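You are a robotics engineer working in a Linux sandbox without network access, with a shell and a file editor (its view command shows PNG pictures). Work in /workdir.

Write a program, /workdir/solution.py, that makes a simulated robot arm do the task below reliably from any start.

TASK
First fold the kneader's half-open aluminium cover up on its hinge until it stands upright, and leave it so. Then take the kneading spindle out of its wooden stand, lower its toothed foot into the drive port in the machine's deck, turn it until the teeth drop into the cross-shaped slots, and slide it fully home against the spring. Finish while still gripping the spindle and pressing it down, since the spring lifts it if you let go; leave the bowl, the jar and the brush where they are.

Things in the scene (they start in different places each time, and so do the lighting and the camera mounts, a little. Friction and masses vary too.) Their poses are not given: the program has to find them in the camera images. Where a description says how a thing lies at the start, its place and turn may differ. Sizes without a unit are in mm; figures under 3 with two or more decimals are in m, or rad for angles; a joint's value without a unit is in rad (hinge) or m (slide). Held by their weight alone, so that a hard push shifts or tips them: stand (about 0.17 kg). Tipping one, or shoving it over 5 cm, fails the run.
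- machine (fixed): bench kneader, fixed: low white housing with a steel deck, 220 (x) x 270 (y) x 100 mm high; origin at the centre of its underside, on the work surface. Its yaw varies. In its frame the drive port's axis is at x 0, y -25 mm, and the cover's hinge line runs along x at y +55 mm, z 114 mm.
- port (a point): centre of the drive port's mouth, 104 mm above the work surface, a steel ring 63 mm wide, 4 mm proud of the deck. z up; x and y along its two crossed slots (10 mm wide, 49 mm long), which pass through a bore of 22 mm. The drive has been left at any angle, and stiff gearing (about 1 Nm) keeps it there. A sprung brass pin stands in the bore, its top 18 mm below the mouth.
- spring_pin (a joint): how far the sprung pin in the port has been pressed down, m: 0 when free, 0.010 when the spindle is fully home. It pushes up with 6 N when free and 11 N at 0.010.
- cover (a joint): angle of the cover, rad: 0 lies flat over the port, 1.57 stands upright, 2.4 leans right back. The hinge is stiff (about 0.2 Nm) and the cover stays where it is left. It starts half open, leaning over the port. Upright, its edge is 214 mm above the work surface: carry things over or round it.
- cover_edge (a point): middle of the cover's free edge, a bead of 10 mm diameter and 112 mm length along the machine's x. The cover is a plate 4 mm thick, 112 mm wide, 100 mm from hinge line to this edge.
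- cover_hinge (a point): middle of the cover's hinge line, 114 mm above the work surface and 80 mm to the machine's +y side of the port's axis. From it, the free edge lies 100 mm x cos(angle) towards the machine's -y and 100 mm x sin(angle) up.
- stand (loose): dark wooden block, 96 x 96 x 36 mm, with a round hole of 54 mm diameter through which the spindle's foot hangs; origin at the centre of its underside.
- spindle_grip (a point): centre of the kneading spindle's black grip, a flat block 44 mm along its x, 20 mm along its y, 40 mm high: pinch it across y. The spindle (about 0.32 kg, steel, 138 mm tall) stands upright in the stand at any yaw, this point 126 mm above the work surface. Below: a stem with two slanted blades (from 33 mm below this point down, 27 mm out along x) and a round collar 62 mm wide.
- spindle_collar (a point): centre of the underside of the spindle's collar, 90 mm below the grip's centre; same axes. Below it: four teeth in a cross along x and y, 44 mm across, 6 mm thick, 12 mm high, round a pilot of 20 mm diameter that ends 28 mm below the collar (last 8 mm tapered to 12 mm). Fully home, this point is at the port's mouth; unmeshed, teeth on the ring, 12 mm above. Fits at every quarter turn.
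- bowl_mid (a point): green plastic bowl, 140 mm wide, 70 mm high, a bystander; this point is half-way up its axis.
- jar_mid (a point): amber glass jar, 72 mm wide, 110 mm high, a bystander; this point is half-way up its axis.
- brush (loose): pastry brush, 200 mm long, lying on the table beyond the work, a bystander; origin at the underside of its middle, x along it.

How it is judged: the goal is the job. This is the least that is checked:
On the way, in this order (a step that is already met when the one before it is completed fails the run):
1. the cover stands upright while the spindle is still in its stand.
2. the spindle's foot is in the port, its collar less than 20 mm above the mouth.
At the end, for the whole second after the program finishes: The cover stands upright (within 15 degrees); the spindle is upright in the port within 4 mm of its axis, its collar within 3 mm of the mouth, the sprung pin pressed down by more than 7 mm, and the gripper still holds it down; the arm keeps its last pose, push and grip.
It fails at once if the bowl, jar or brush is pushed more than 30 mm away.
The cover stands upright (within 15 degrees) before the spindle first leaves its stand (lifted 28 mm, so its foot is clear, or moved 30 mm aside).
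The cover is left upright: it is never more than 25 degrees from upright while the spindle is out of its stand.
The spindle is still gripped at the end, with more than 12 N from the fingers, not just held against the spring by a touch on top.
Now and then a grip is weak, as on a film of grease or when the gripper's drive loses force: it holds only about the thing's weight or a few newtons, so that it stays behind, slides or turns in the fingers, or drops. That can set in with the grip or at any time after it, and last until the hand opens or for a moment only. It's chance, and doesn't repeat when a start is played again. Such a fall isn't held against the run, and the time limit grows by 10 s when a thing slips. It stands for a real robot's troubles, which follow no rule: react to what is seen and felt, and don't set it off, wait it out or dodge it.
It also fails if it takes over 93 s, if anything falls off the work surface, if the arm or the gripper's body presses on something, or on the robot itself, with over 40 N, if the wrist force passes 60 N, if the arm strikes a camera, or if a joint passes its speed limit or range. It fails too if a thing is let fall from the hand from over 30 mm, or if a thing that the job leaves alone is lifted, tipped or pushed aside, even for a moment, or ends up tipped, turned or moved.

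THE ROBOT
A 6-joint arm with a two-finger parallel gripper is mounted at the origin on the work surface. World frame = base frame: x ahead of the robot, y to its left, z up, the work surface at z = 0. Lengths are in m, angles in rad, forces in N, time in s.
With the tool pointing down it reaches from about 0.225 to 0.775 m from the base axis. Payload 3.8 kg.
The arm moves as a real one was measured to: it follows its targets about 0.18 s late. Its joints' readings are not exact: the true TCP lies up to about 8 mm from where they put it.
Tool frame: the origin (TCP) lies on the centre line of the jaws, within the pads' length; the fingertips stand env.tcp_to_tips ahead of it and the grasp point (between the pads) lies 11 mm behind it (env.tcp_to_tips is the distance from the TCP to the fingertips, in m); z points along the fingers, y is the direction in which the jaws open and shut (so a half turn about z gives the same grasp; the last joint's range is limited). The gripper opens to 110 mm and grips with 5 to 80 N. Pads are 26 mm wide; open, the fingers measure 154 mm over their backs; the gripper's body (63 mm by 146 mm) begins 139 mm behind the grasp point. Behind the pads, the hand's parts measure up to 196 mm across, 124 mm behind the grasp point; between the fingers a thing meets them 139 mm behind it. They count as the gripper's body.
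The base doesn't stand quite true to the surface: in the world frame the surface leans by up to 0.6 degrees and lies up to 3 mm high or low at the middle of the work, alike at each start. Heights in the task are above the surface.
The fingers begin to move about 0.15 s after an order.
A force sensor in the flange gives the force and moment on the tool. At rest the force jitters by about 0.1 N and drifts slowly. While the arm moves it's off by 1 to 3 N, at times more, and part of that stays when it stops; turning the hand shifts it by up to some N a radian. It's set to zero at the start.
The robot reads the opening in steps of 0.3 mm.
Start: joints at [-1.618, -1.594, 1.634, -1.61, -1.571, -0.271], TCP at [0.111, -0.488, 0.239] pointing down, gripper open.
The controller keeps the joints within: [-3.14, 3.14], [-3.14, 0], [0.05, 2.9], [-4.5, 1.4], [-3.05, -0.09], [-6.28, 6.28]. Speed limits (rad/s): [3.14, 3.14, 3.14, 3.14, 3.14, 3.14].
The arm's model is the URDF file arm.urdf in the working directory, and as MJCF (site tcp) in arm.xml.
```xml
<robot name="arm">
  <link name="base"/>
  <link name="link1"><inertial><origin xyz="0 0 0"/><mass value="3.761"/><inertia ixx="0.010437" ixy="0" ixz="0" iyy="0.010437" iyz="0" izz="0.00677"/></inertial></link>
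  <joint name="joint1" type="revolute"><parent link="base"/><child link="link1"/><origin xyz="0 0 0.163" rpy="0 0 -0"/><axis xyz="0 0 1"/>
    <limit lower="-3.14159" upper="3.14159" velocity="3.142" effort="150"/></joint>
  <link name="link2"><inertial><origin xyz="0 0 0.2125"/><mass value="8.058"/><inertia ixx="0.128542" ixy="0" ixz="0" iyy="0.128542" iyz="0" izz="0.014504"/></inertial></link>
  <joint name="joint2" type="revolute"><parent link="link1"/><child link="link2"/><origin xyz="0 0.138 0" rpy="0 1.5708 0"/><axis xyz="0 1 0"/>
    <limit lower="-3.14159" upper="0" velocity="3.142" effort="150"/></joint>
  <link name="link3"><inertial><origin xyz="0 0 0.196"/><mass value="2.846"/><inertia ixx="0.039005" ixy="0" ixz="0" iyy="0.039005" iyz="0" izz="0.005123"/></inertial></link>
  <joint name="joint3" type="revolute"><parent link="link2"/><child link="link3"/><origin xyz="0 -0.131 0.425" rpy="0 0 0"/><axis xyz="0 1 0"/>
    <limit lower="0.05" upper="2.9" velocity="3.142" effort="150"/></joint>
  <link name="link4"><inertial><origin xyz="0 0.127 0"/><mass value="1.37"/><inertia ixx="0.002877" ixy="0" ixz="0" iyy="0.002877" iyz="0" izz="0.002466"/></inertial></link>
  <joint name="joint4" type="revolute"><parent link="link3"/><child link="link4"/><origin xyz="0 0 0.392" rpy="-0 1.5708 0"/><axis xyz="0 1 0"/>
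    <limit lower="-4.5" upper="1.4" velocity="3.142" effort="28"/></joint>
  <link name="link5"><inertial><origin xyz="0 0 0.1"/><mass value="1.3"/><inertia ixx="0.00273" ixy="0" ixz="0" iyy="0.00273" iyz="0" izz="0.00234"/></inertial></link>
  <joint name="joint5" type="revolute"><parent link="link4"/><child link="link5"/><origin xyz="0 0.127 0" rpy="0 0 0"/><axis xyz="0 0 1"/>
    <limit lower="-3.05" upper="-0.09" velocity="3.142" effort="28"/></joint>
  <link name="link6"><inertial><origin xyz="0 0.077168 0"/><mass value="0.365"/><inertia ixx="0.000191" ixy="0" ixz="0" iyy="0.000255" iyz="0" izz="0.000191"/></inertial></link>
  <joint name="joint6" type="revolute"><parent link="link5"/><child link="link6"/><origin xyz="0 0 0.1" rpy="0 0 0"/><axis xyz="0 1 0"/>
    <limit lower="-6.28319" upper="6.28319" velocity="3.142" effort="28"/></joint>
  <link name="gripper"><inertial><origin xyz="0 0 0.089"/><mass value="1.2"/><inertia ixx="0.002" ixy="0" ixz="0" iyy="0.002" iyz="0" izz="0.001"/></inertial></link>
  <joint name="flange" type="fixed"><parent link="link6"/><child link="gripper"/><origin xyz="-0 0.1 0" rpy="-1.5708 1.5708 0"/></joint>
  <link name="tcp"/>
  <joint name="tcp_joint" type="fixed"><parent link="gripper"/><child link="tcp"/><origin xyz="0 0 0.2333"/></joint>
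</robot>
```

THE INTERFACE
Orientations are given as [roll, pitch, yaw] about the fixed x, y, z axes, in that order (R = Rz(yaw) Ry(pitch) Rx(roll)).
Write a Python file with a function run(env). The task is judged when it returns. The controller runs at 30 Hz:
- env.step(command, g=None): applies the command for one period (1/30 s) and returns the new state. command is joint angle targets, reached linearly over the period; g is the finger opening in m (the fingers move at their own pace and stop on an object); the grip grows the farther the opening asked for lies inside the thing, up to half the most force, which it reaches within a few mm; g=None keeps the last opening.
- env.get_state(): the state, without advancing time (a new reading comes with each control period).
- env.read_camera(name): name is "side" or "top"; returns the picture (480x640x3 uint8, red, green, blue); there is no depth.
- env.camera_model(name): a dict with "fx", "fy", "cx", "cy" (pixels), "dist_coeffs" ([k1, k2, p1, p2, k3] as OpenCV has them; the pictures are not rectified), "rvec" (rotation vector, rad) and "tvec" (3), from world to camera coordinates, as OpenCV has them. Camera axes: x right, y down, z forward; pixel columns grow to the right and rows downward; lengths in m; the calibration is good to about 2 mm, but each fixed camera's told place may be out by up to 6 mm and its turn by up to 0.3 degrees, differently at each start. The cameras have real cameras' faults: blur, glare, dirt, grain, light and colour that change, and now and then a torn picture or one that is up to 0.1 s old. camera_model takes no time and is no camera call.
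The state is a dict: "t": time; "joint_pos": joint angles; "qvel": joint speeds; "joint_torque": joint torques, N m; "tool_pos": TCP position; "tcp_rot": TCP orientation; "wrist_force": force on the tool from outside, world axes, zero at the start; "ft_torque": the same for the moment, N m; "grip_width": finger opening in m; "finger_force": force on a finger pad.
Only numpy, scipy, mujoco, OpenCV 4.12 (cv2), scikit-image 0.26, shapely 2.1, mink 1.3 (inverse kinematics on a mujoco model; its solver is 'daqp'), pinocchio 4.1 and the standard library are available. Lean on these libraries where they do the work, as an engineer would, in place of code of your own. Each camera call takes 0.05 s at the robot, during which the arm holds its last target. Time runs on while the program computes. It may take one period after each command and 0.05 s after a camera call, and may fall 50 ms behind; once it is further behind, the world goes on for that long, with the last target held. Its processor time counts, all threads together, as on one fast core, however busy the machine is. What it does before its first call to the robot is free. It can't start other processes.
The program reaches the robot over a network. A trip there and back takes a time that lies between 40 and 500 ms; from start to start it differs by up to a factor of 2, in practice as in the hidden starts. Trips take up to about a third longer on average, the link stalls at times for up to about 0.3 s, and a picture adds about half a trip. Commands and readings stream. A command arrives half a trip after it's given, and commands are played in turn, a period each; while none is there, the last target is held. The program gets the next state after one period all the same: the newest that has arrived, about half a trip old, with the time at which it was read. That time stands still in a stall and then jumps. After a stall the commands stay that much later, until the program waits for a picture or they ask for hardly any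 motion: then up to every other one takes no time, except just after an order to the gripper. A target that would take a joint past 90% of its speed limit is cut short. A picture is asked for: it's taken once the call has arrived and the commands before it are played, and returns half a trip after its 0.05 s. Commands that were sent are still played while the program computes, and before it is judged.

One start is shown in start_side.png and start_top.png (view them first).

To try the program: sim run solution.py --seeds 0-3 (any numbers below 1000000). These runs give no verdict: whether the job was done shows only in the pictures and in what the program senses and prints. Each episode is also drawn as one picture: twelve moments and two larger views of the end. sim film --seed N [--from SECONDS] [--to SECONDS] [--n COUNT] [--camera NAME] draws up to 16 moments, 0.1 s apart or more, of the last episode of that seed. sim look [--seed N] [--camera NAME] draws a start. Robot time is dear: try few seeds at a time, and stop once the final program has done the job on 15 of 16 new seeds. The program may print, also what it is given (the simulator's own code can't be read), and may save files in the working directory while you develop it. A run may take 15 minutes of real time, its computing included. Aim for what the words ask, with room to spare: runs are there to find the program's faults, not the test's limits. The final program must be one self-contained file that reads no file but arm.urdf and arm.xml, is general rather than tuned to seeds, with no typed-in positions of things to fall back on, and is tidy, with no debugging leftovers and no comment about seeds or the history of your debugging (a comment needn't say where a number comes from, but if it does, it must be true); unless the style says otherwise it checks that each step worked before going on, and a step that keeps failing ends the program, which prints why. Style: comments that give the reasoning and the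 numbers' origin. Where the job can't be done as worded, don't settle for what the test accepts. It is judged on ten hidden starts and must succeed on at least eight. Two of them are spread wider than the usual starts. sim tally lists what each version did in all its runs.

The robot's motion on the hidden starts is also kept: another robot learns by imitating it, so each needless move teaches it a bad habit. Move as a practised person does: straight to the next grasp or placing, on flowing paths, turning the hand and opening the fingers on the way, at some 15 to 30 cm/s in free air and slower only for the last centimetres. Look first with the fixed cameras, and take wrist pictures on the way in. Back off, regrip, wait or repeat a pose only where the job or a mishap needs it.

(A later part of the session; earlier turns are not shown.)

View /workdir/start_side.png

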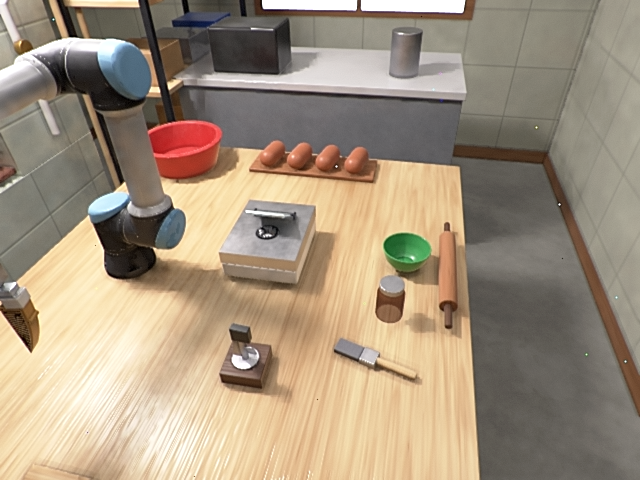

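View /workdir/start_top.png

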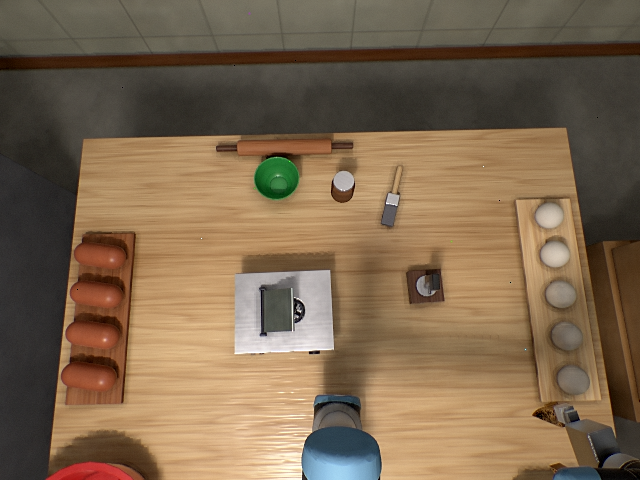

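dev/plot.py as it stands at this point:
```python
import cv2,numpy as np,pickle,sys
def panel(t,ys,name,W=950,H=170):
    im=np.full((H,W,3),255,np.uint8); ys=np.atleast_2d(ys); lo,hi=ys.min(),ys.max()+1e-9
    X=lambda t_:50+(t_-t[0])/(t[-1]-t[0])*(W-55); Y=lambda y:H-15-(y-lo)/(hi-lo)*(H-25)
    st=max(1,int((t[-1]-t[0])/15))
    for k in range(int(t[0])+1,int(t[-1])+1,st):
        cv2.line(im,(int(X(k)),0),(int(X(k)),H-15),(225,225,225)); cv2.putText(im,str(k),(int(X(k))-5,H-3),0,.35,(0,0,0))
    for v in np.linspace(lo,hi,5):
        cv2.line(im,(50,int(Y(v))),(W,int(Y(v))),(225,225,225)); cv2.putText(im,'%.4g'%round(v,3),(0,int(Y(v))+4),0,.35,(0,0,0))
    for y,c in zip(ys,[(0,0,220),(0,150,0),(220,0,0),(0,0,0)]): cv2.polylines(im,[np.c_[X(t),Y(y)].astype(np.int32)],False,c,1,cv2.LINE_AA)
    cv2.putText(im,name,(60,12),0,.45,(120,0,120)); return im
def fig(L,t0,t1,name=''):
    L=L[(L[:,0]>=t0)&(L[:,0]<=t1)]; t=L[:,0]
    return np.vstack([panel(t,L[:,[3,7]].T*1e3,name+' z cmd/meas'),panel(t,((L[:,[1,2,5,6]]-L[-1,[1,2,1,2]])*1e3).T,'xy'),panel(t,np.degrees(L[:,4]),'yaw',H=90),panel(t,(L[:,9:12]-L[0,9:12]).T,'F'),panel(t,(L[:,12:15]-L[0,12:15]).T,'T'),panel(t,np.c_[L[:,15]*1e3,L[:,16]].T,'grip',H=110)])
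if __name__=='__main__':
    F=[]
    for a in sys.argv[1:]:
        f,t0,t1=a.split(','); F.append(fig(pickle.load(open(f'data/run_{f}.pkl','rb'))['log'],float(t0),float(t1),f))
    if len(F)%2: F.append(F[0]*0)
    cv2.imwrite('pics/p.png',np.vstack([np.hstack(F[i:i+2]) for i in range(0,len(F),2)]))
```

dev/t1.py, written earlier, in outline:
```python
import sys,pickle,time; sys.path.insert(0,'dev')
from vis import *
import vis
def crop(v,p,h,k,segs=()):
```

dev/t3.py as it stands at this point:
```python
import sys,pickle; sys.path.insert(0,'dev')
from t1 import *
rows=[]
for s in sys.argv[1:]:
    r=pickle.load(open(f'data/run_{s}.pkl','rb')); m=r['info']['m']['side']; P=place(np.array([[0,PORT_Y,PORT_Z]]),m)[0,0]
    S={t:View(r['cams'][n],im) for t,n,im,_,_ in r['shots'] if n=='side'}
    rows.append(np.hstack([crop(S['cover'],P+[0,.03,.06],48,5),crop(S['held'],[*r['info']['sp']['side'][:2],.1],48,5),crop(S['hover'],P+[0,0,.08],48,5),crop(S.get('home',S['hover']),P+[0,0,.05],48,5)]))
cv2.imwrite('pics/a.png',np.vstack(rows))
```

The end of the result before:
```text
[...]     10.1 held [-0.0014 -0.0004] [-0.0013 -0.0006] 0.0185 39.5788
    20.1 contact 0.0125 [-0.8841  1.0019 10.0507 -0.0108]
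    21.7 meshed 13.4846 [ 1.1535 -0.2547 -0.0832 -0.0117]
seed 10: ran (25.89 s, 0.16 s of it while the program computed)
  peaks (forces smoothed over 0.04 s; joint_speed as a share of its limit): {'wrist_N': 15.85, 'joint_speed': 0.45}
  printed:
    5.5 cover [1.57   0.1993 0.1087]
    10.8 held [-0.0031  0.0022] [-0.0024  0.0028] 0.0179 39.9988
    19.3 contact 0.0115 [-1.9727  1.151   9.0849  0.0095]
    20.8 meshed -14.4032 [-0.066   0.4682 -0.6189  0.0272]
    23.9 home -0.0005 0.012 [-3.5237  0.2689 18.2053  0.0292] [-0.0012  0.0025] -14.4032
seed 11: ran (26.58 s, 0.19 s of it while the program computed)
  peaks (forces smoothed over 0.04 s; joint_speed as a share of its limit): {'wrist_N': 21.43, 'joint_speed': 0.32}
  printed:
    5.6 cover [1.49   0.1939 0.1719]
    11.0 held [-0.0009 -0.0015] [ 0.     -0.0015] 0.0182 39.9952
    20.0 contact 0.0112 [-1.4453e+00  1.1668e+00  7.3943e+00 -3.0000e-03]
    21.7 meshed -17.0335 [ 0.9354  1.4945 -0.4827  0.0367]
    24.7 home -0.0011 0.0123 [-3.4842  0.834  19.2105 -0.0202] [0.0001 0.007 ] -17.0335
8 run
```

```bash
cd /workdir; python dev/t3.py 5 6 7 9; python dev/plot.py 5,13,30 9,17,30 8,17,30 11,15,30
```

View /workdir/pics/a.png

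View /workdir/pics/p.png

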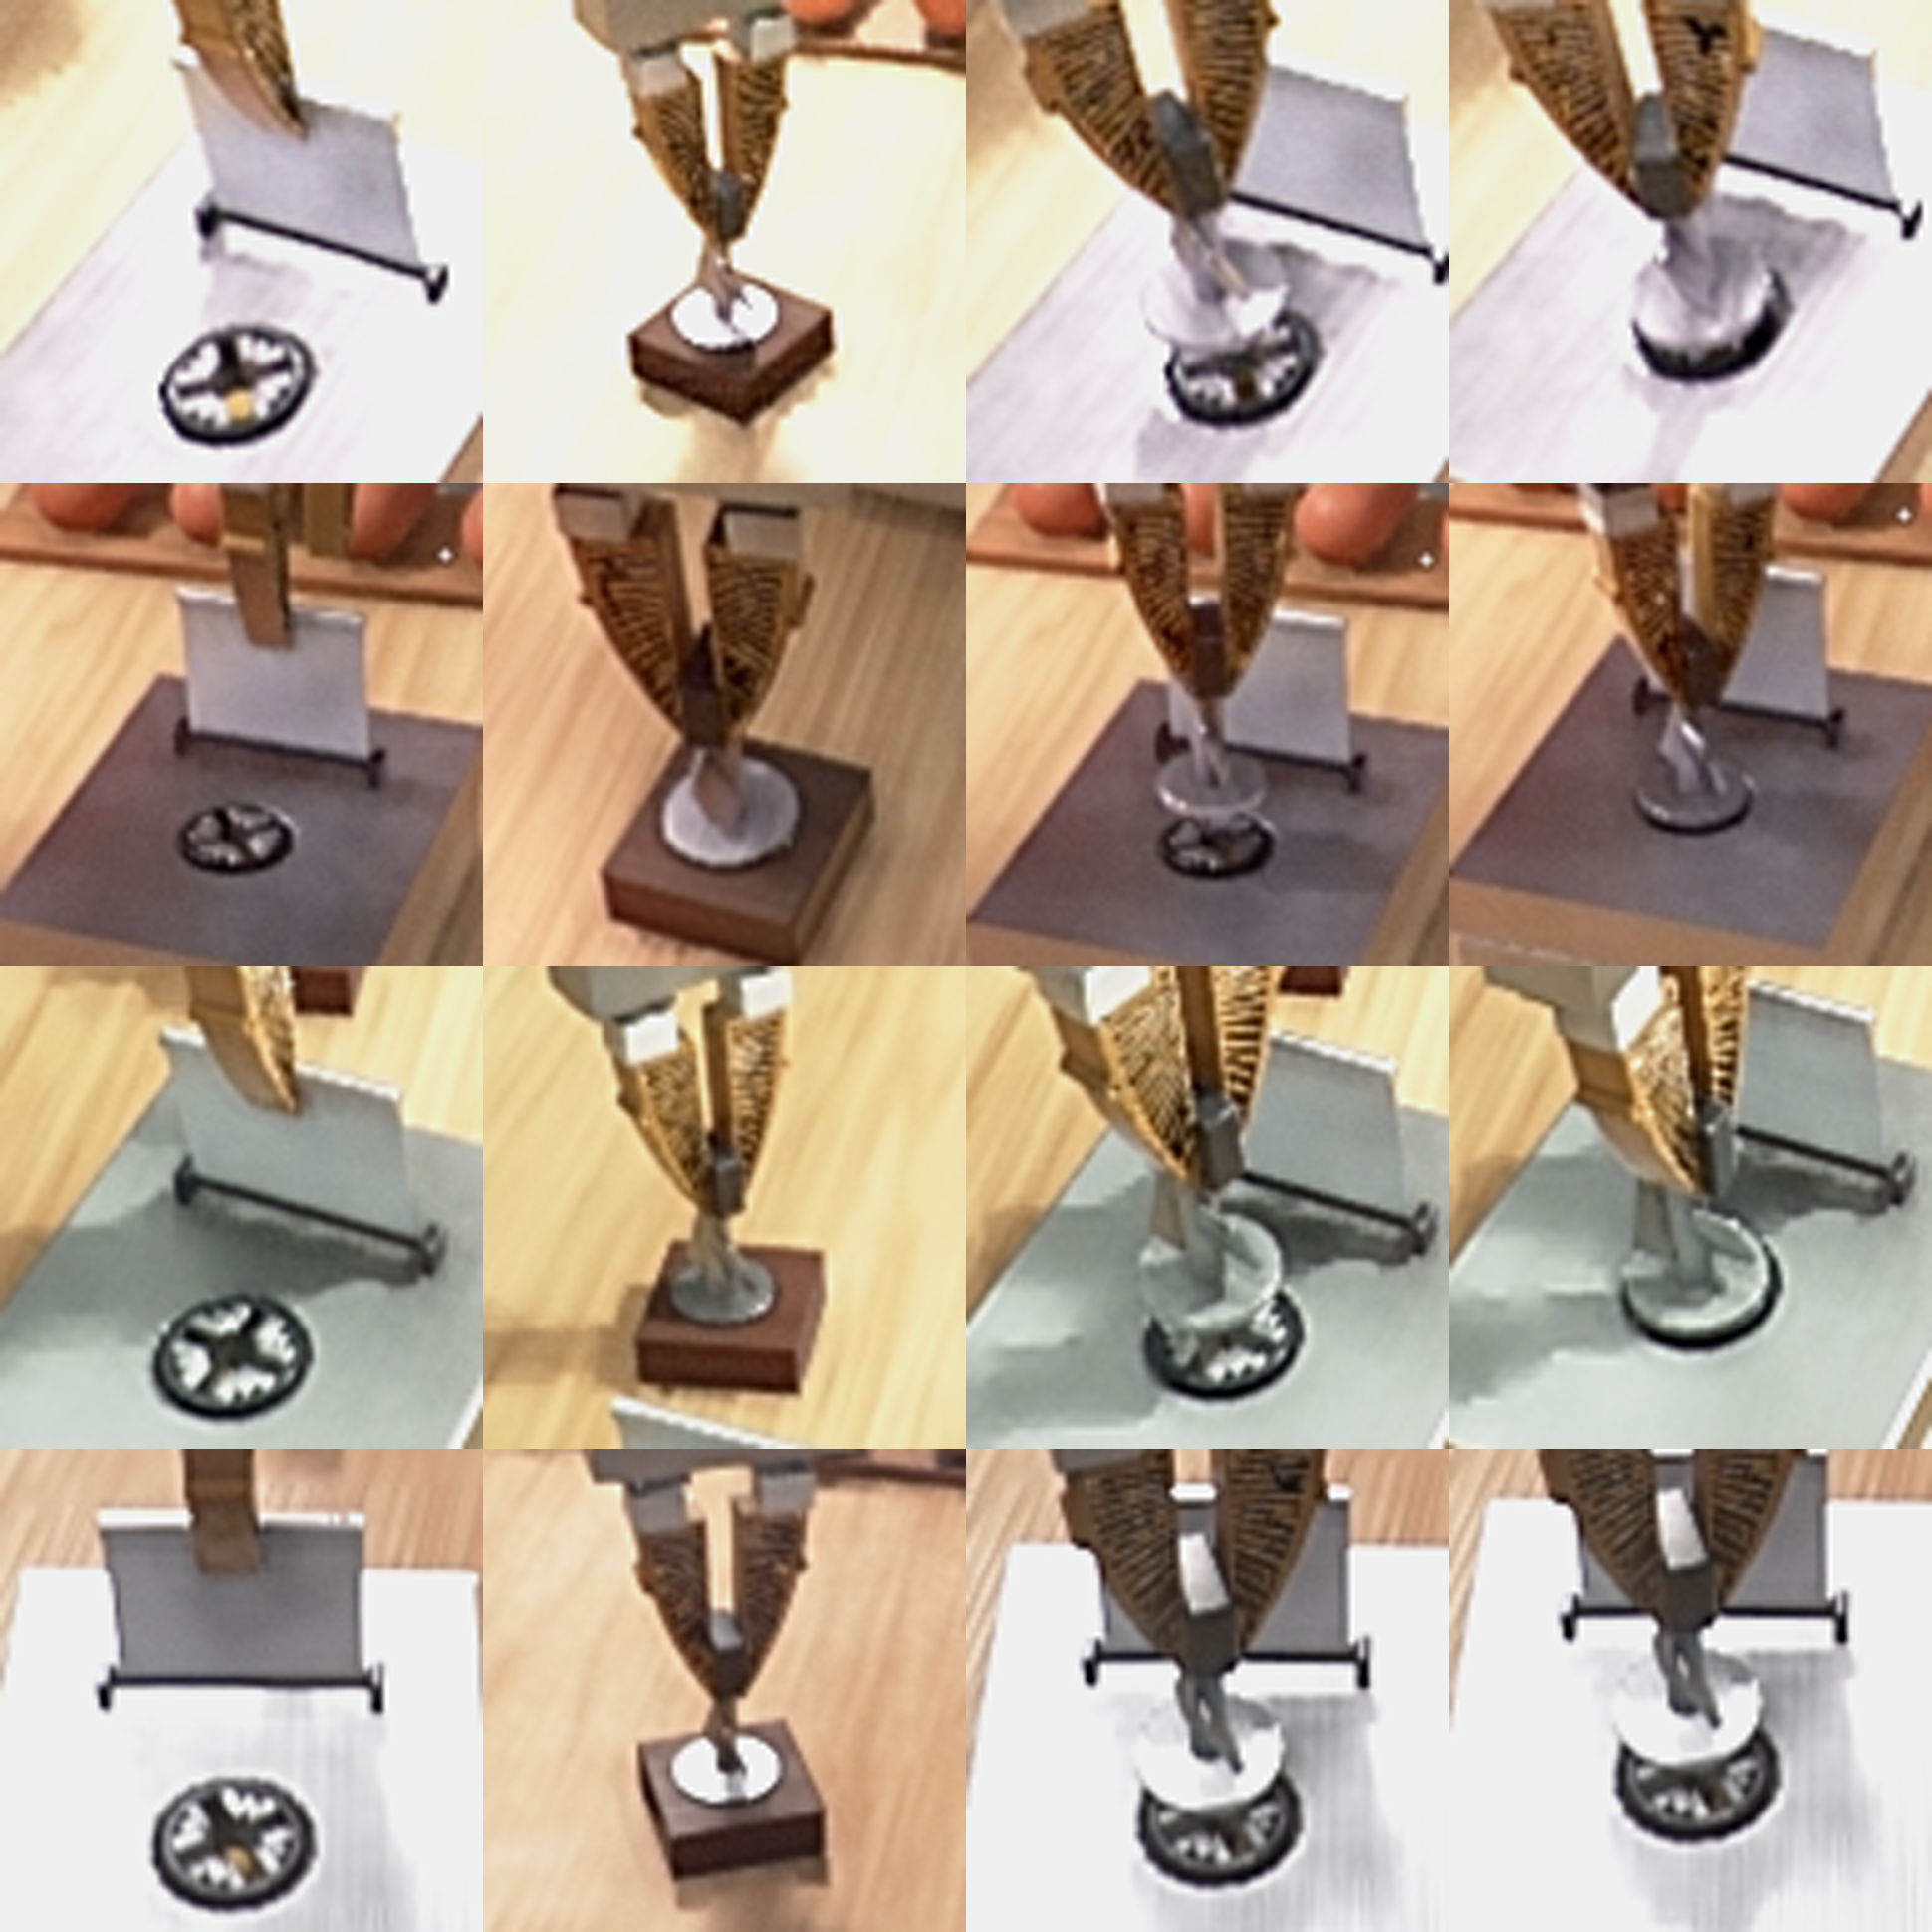

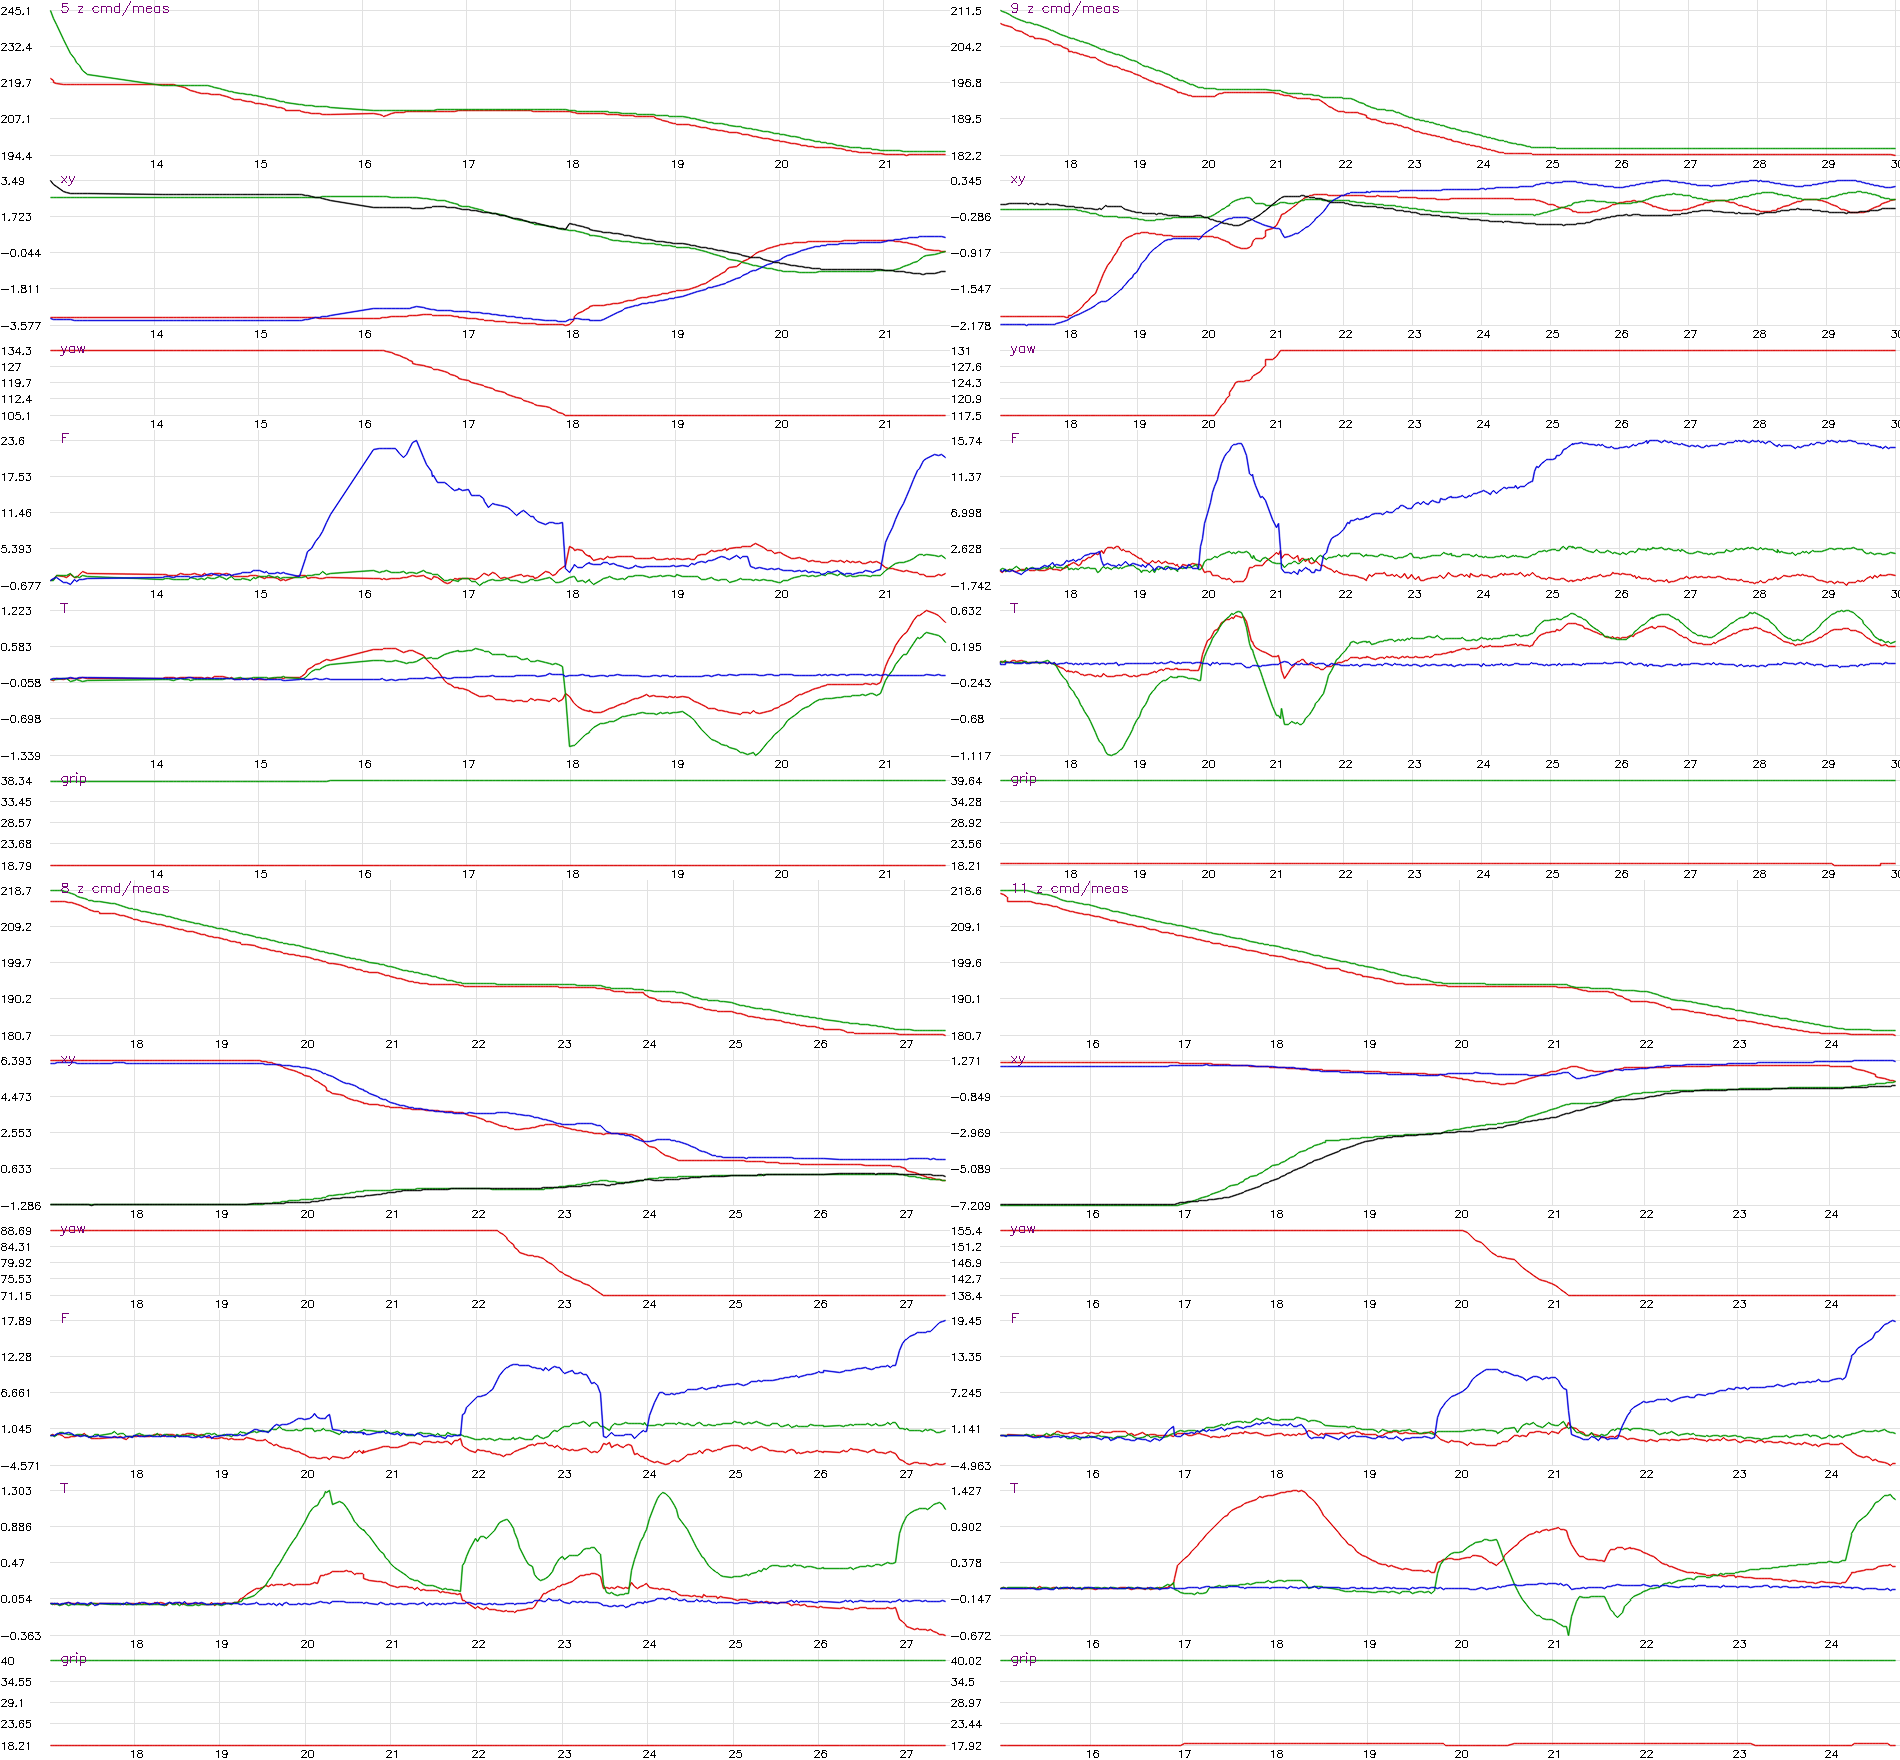

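```bash
cd /workdir; cat > dev/t5.py <<'E'
import sys,pickle; sys.path.insert(0,'dev')
from t1 import *
np.set_printoptions(suppress=True,precision=1,linewidth=200)
def truth(r):
    L=r['log'];I=r['info']; h=L[:,7]-I['drop']-PORT_Z
    k0=np.where(np.all(L[:,5:8]==I['hover'],1))[0][0]; T0=L[k0-3:k0+1,12:15].mean(0)
    k=k0+np.argmax(h[k0:]<.0145)
    T=L[k-2:k+2,12:15].mean(0)-T0; F=np.array([-T[1],T[0]])/.37
    e=L[k,5:7]+.0005*F-I['hover'][:2]
    n=np.linalg.norm(e)
    return e*(1+.001/n) if n>.0005 else e
def fresh(now,before,segs,k=3):
    c,l=now.contrast(segs,k); c0,_=before.contrast(segs,k)
    f=np.minimum(np.sqrt((c*c).mean(-1)),np.sqrt(((c-c0)**2).mean(-1)))
    return l*f/np.sqrt(f+.02)
def cap(v,p):
    b=cv2.GaussianBlur(np.clip((v.img[...,2]-v.img[...,0])/(v.img[...,2]+.1),-.05,1),(0,0),.5); v.img=np.dstack([b]*3)
    return maximise(lambda q: np.concatenate([v.edges(place(circle(.0385,p[2]+.385,24),x[None]*[1,1,0]),2,np.full(3,1/3)).sum(-1) for x in q]),(*p[:2],0),(.016,.016,0),(11,11,1),6)
if __name__=='__main__':
  T=[];E=[];R=[]
  for s in range(12):
    r=pickle.load(open(f'data/run_{s}.pkl','rb')); I=r['info']; m=I['m']['side']; P=place(np.array([[0,PORT_Y,PORT_Z]]),m)[0,0]
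    S={(t,n):View(r['cams'][n],im) for t,n,im,_,_ in r['shots']}
    z=I['hover'][2]-I['drop']; v=S['hover','side']; t=truth(r)
    C=circle(.031,z+.003,16)
    out=[]
    for b in ('start','cover'):
        p,sc=maximise(lambda p: fresh(v,S[b,'side'],place(C,p)).sum(-1),(*P[:2],0),(.009,.009,0),(19,19,1),3); out.append((P-p)[:2]*1e3)
    c=''
    if ('held','top') in S:
        a,_=cap(S['held','top'],I['grasp']);b,_=cap(S['hover','top'],I['hover']); c=((a[:2]-I['grasp'][:2])-(b[:2]-I['hover'][:2]))*1e3,(a[:2]-I['grasp'][:2])*1e3,(b[:2]-I['hover'][:2])*1e3
    print(s,(I['M'][:2]*1e3).round(),(I['S'][:2]*1e3).round(),'truth',t*1e3,'vis',*out,'%.1f'%sc,'cap',*c)
    T.append(t*1e3);E.append(out)
    R.append(crop(v,P+[0,0,.04],30,8,[place(C,p),place(C,[*(P[:2]-t),0])[:,::2],place(RING,m)]))
  T=np.array(T);E=np.array(E);print(T.std(0),(E-T[:,None]).mean(0),(E-T[:,None]).std(0))
  cv2.imwrite('pics/a.png',np.vstack([np.hstack(R[i:i+4]) for i in (0,4,8)]))
E
python dev/t5.py
```

View /workdir/pics/a.png

```text
0 [521. 239.] [ 590. -182.] truth [-0.  0.] vis [ -4.6 -10.1] [ -4.6 -10.1] 10.0 cap
1 [ 527. -121.] [422. 248.] truth [ 3.2 -2. ] vis [ 2.6 -6. ] [ 3.  -6.6] 19.1 cap
2 [539. 128.] [ 618. -158.] truth [-3.1 -0.8] vis [-2.6  3. ] [-2.3  3.3] 9.9 cap
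3 [ 420. -199.] [391. 177.] truth [-0.3  1.6] vis [1. 4.] [0.6 4.7] 16.7 cap
4 [488. 273.] [ 554. -124.] truth [-3.1  0.8] vis [-3.6  0. ] [-3.6  0. ] 9.0 cap [-7.4 16.3] [-11.5   2.5] [ -4.1 -13.8]
5 [ 413. -269.] [417. 203.] truth [ 4.9 -4.5] vis [ 5.3 -3.3] [ 5. -6.] 17.1 cap [  4.2 -17.5] [-1.6 -9.6] [-5.7  7.9]
6 [506. 163.] [ 507. -229.] truth [0.7 1.8] vis [ 0. -1.] [ 5.4 -6.7] 11.0 cap [-0.6 11. ] [-7.2  3.9] [-6.6 -7.1]
7 [ 547. -264.] [461.  91.] truth [1.2 1.5] vis [ 3.4 -2.7] [ 3.4 -3. ] 21.4 cap [ 2.2 -9.2] [-7.6 -6. ] [-9.8  3.2]
8 [470. 204.] [ 453. -274.] truth [-3.7  1.4] vis [-3.6 -3.7] [-4.  -3.7] 11.5 cap [-3.3 11.6] [-6.8  0. ] [ -3.5 -11.6]
9 [ 602. -257.] [510. 177.] truth [ 2.7 -0.5] vis [ 2.  -2.4] [ 2.  -2.3] 25.0 cap [  5.  -12.6] [-0.2 -4.6] [-5.2  8. ]
10 [483. 116.] [ 453. -156.] truth [-1.6  2. ] vis [-5.4  3. ] [-4.6  3.4] 6.6 cap [-1.4  9.7] [-8.   4.1] [-6.6 -5.5]
11 [467.  86.] [ 433. -285.] truth [-0.5  5.4] vis [-4.4 -0.7] [-2.3  2.6] 8.4 cap [-2.3 10.2] [-12.2   5.7] [-9.9 -4.5]
[2.6 2.3] [[-0.9 -2.2]
 [-0.2 -2.6]] [[2.1 3.8]
 [2.3 4.1]]
```

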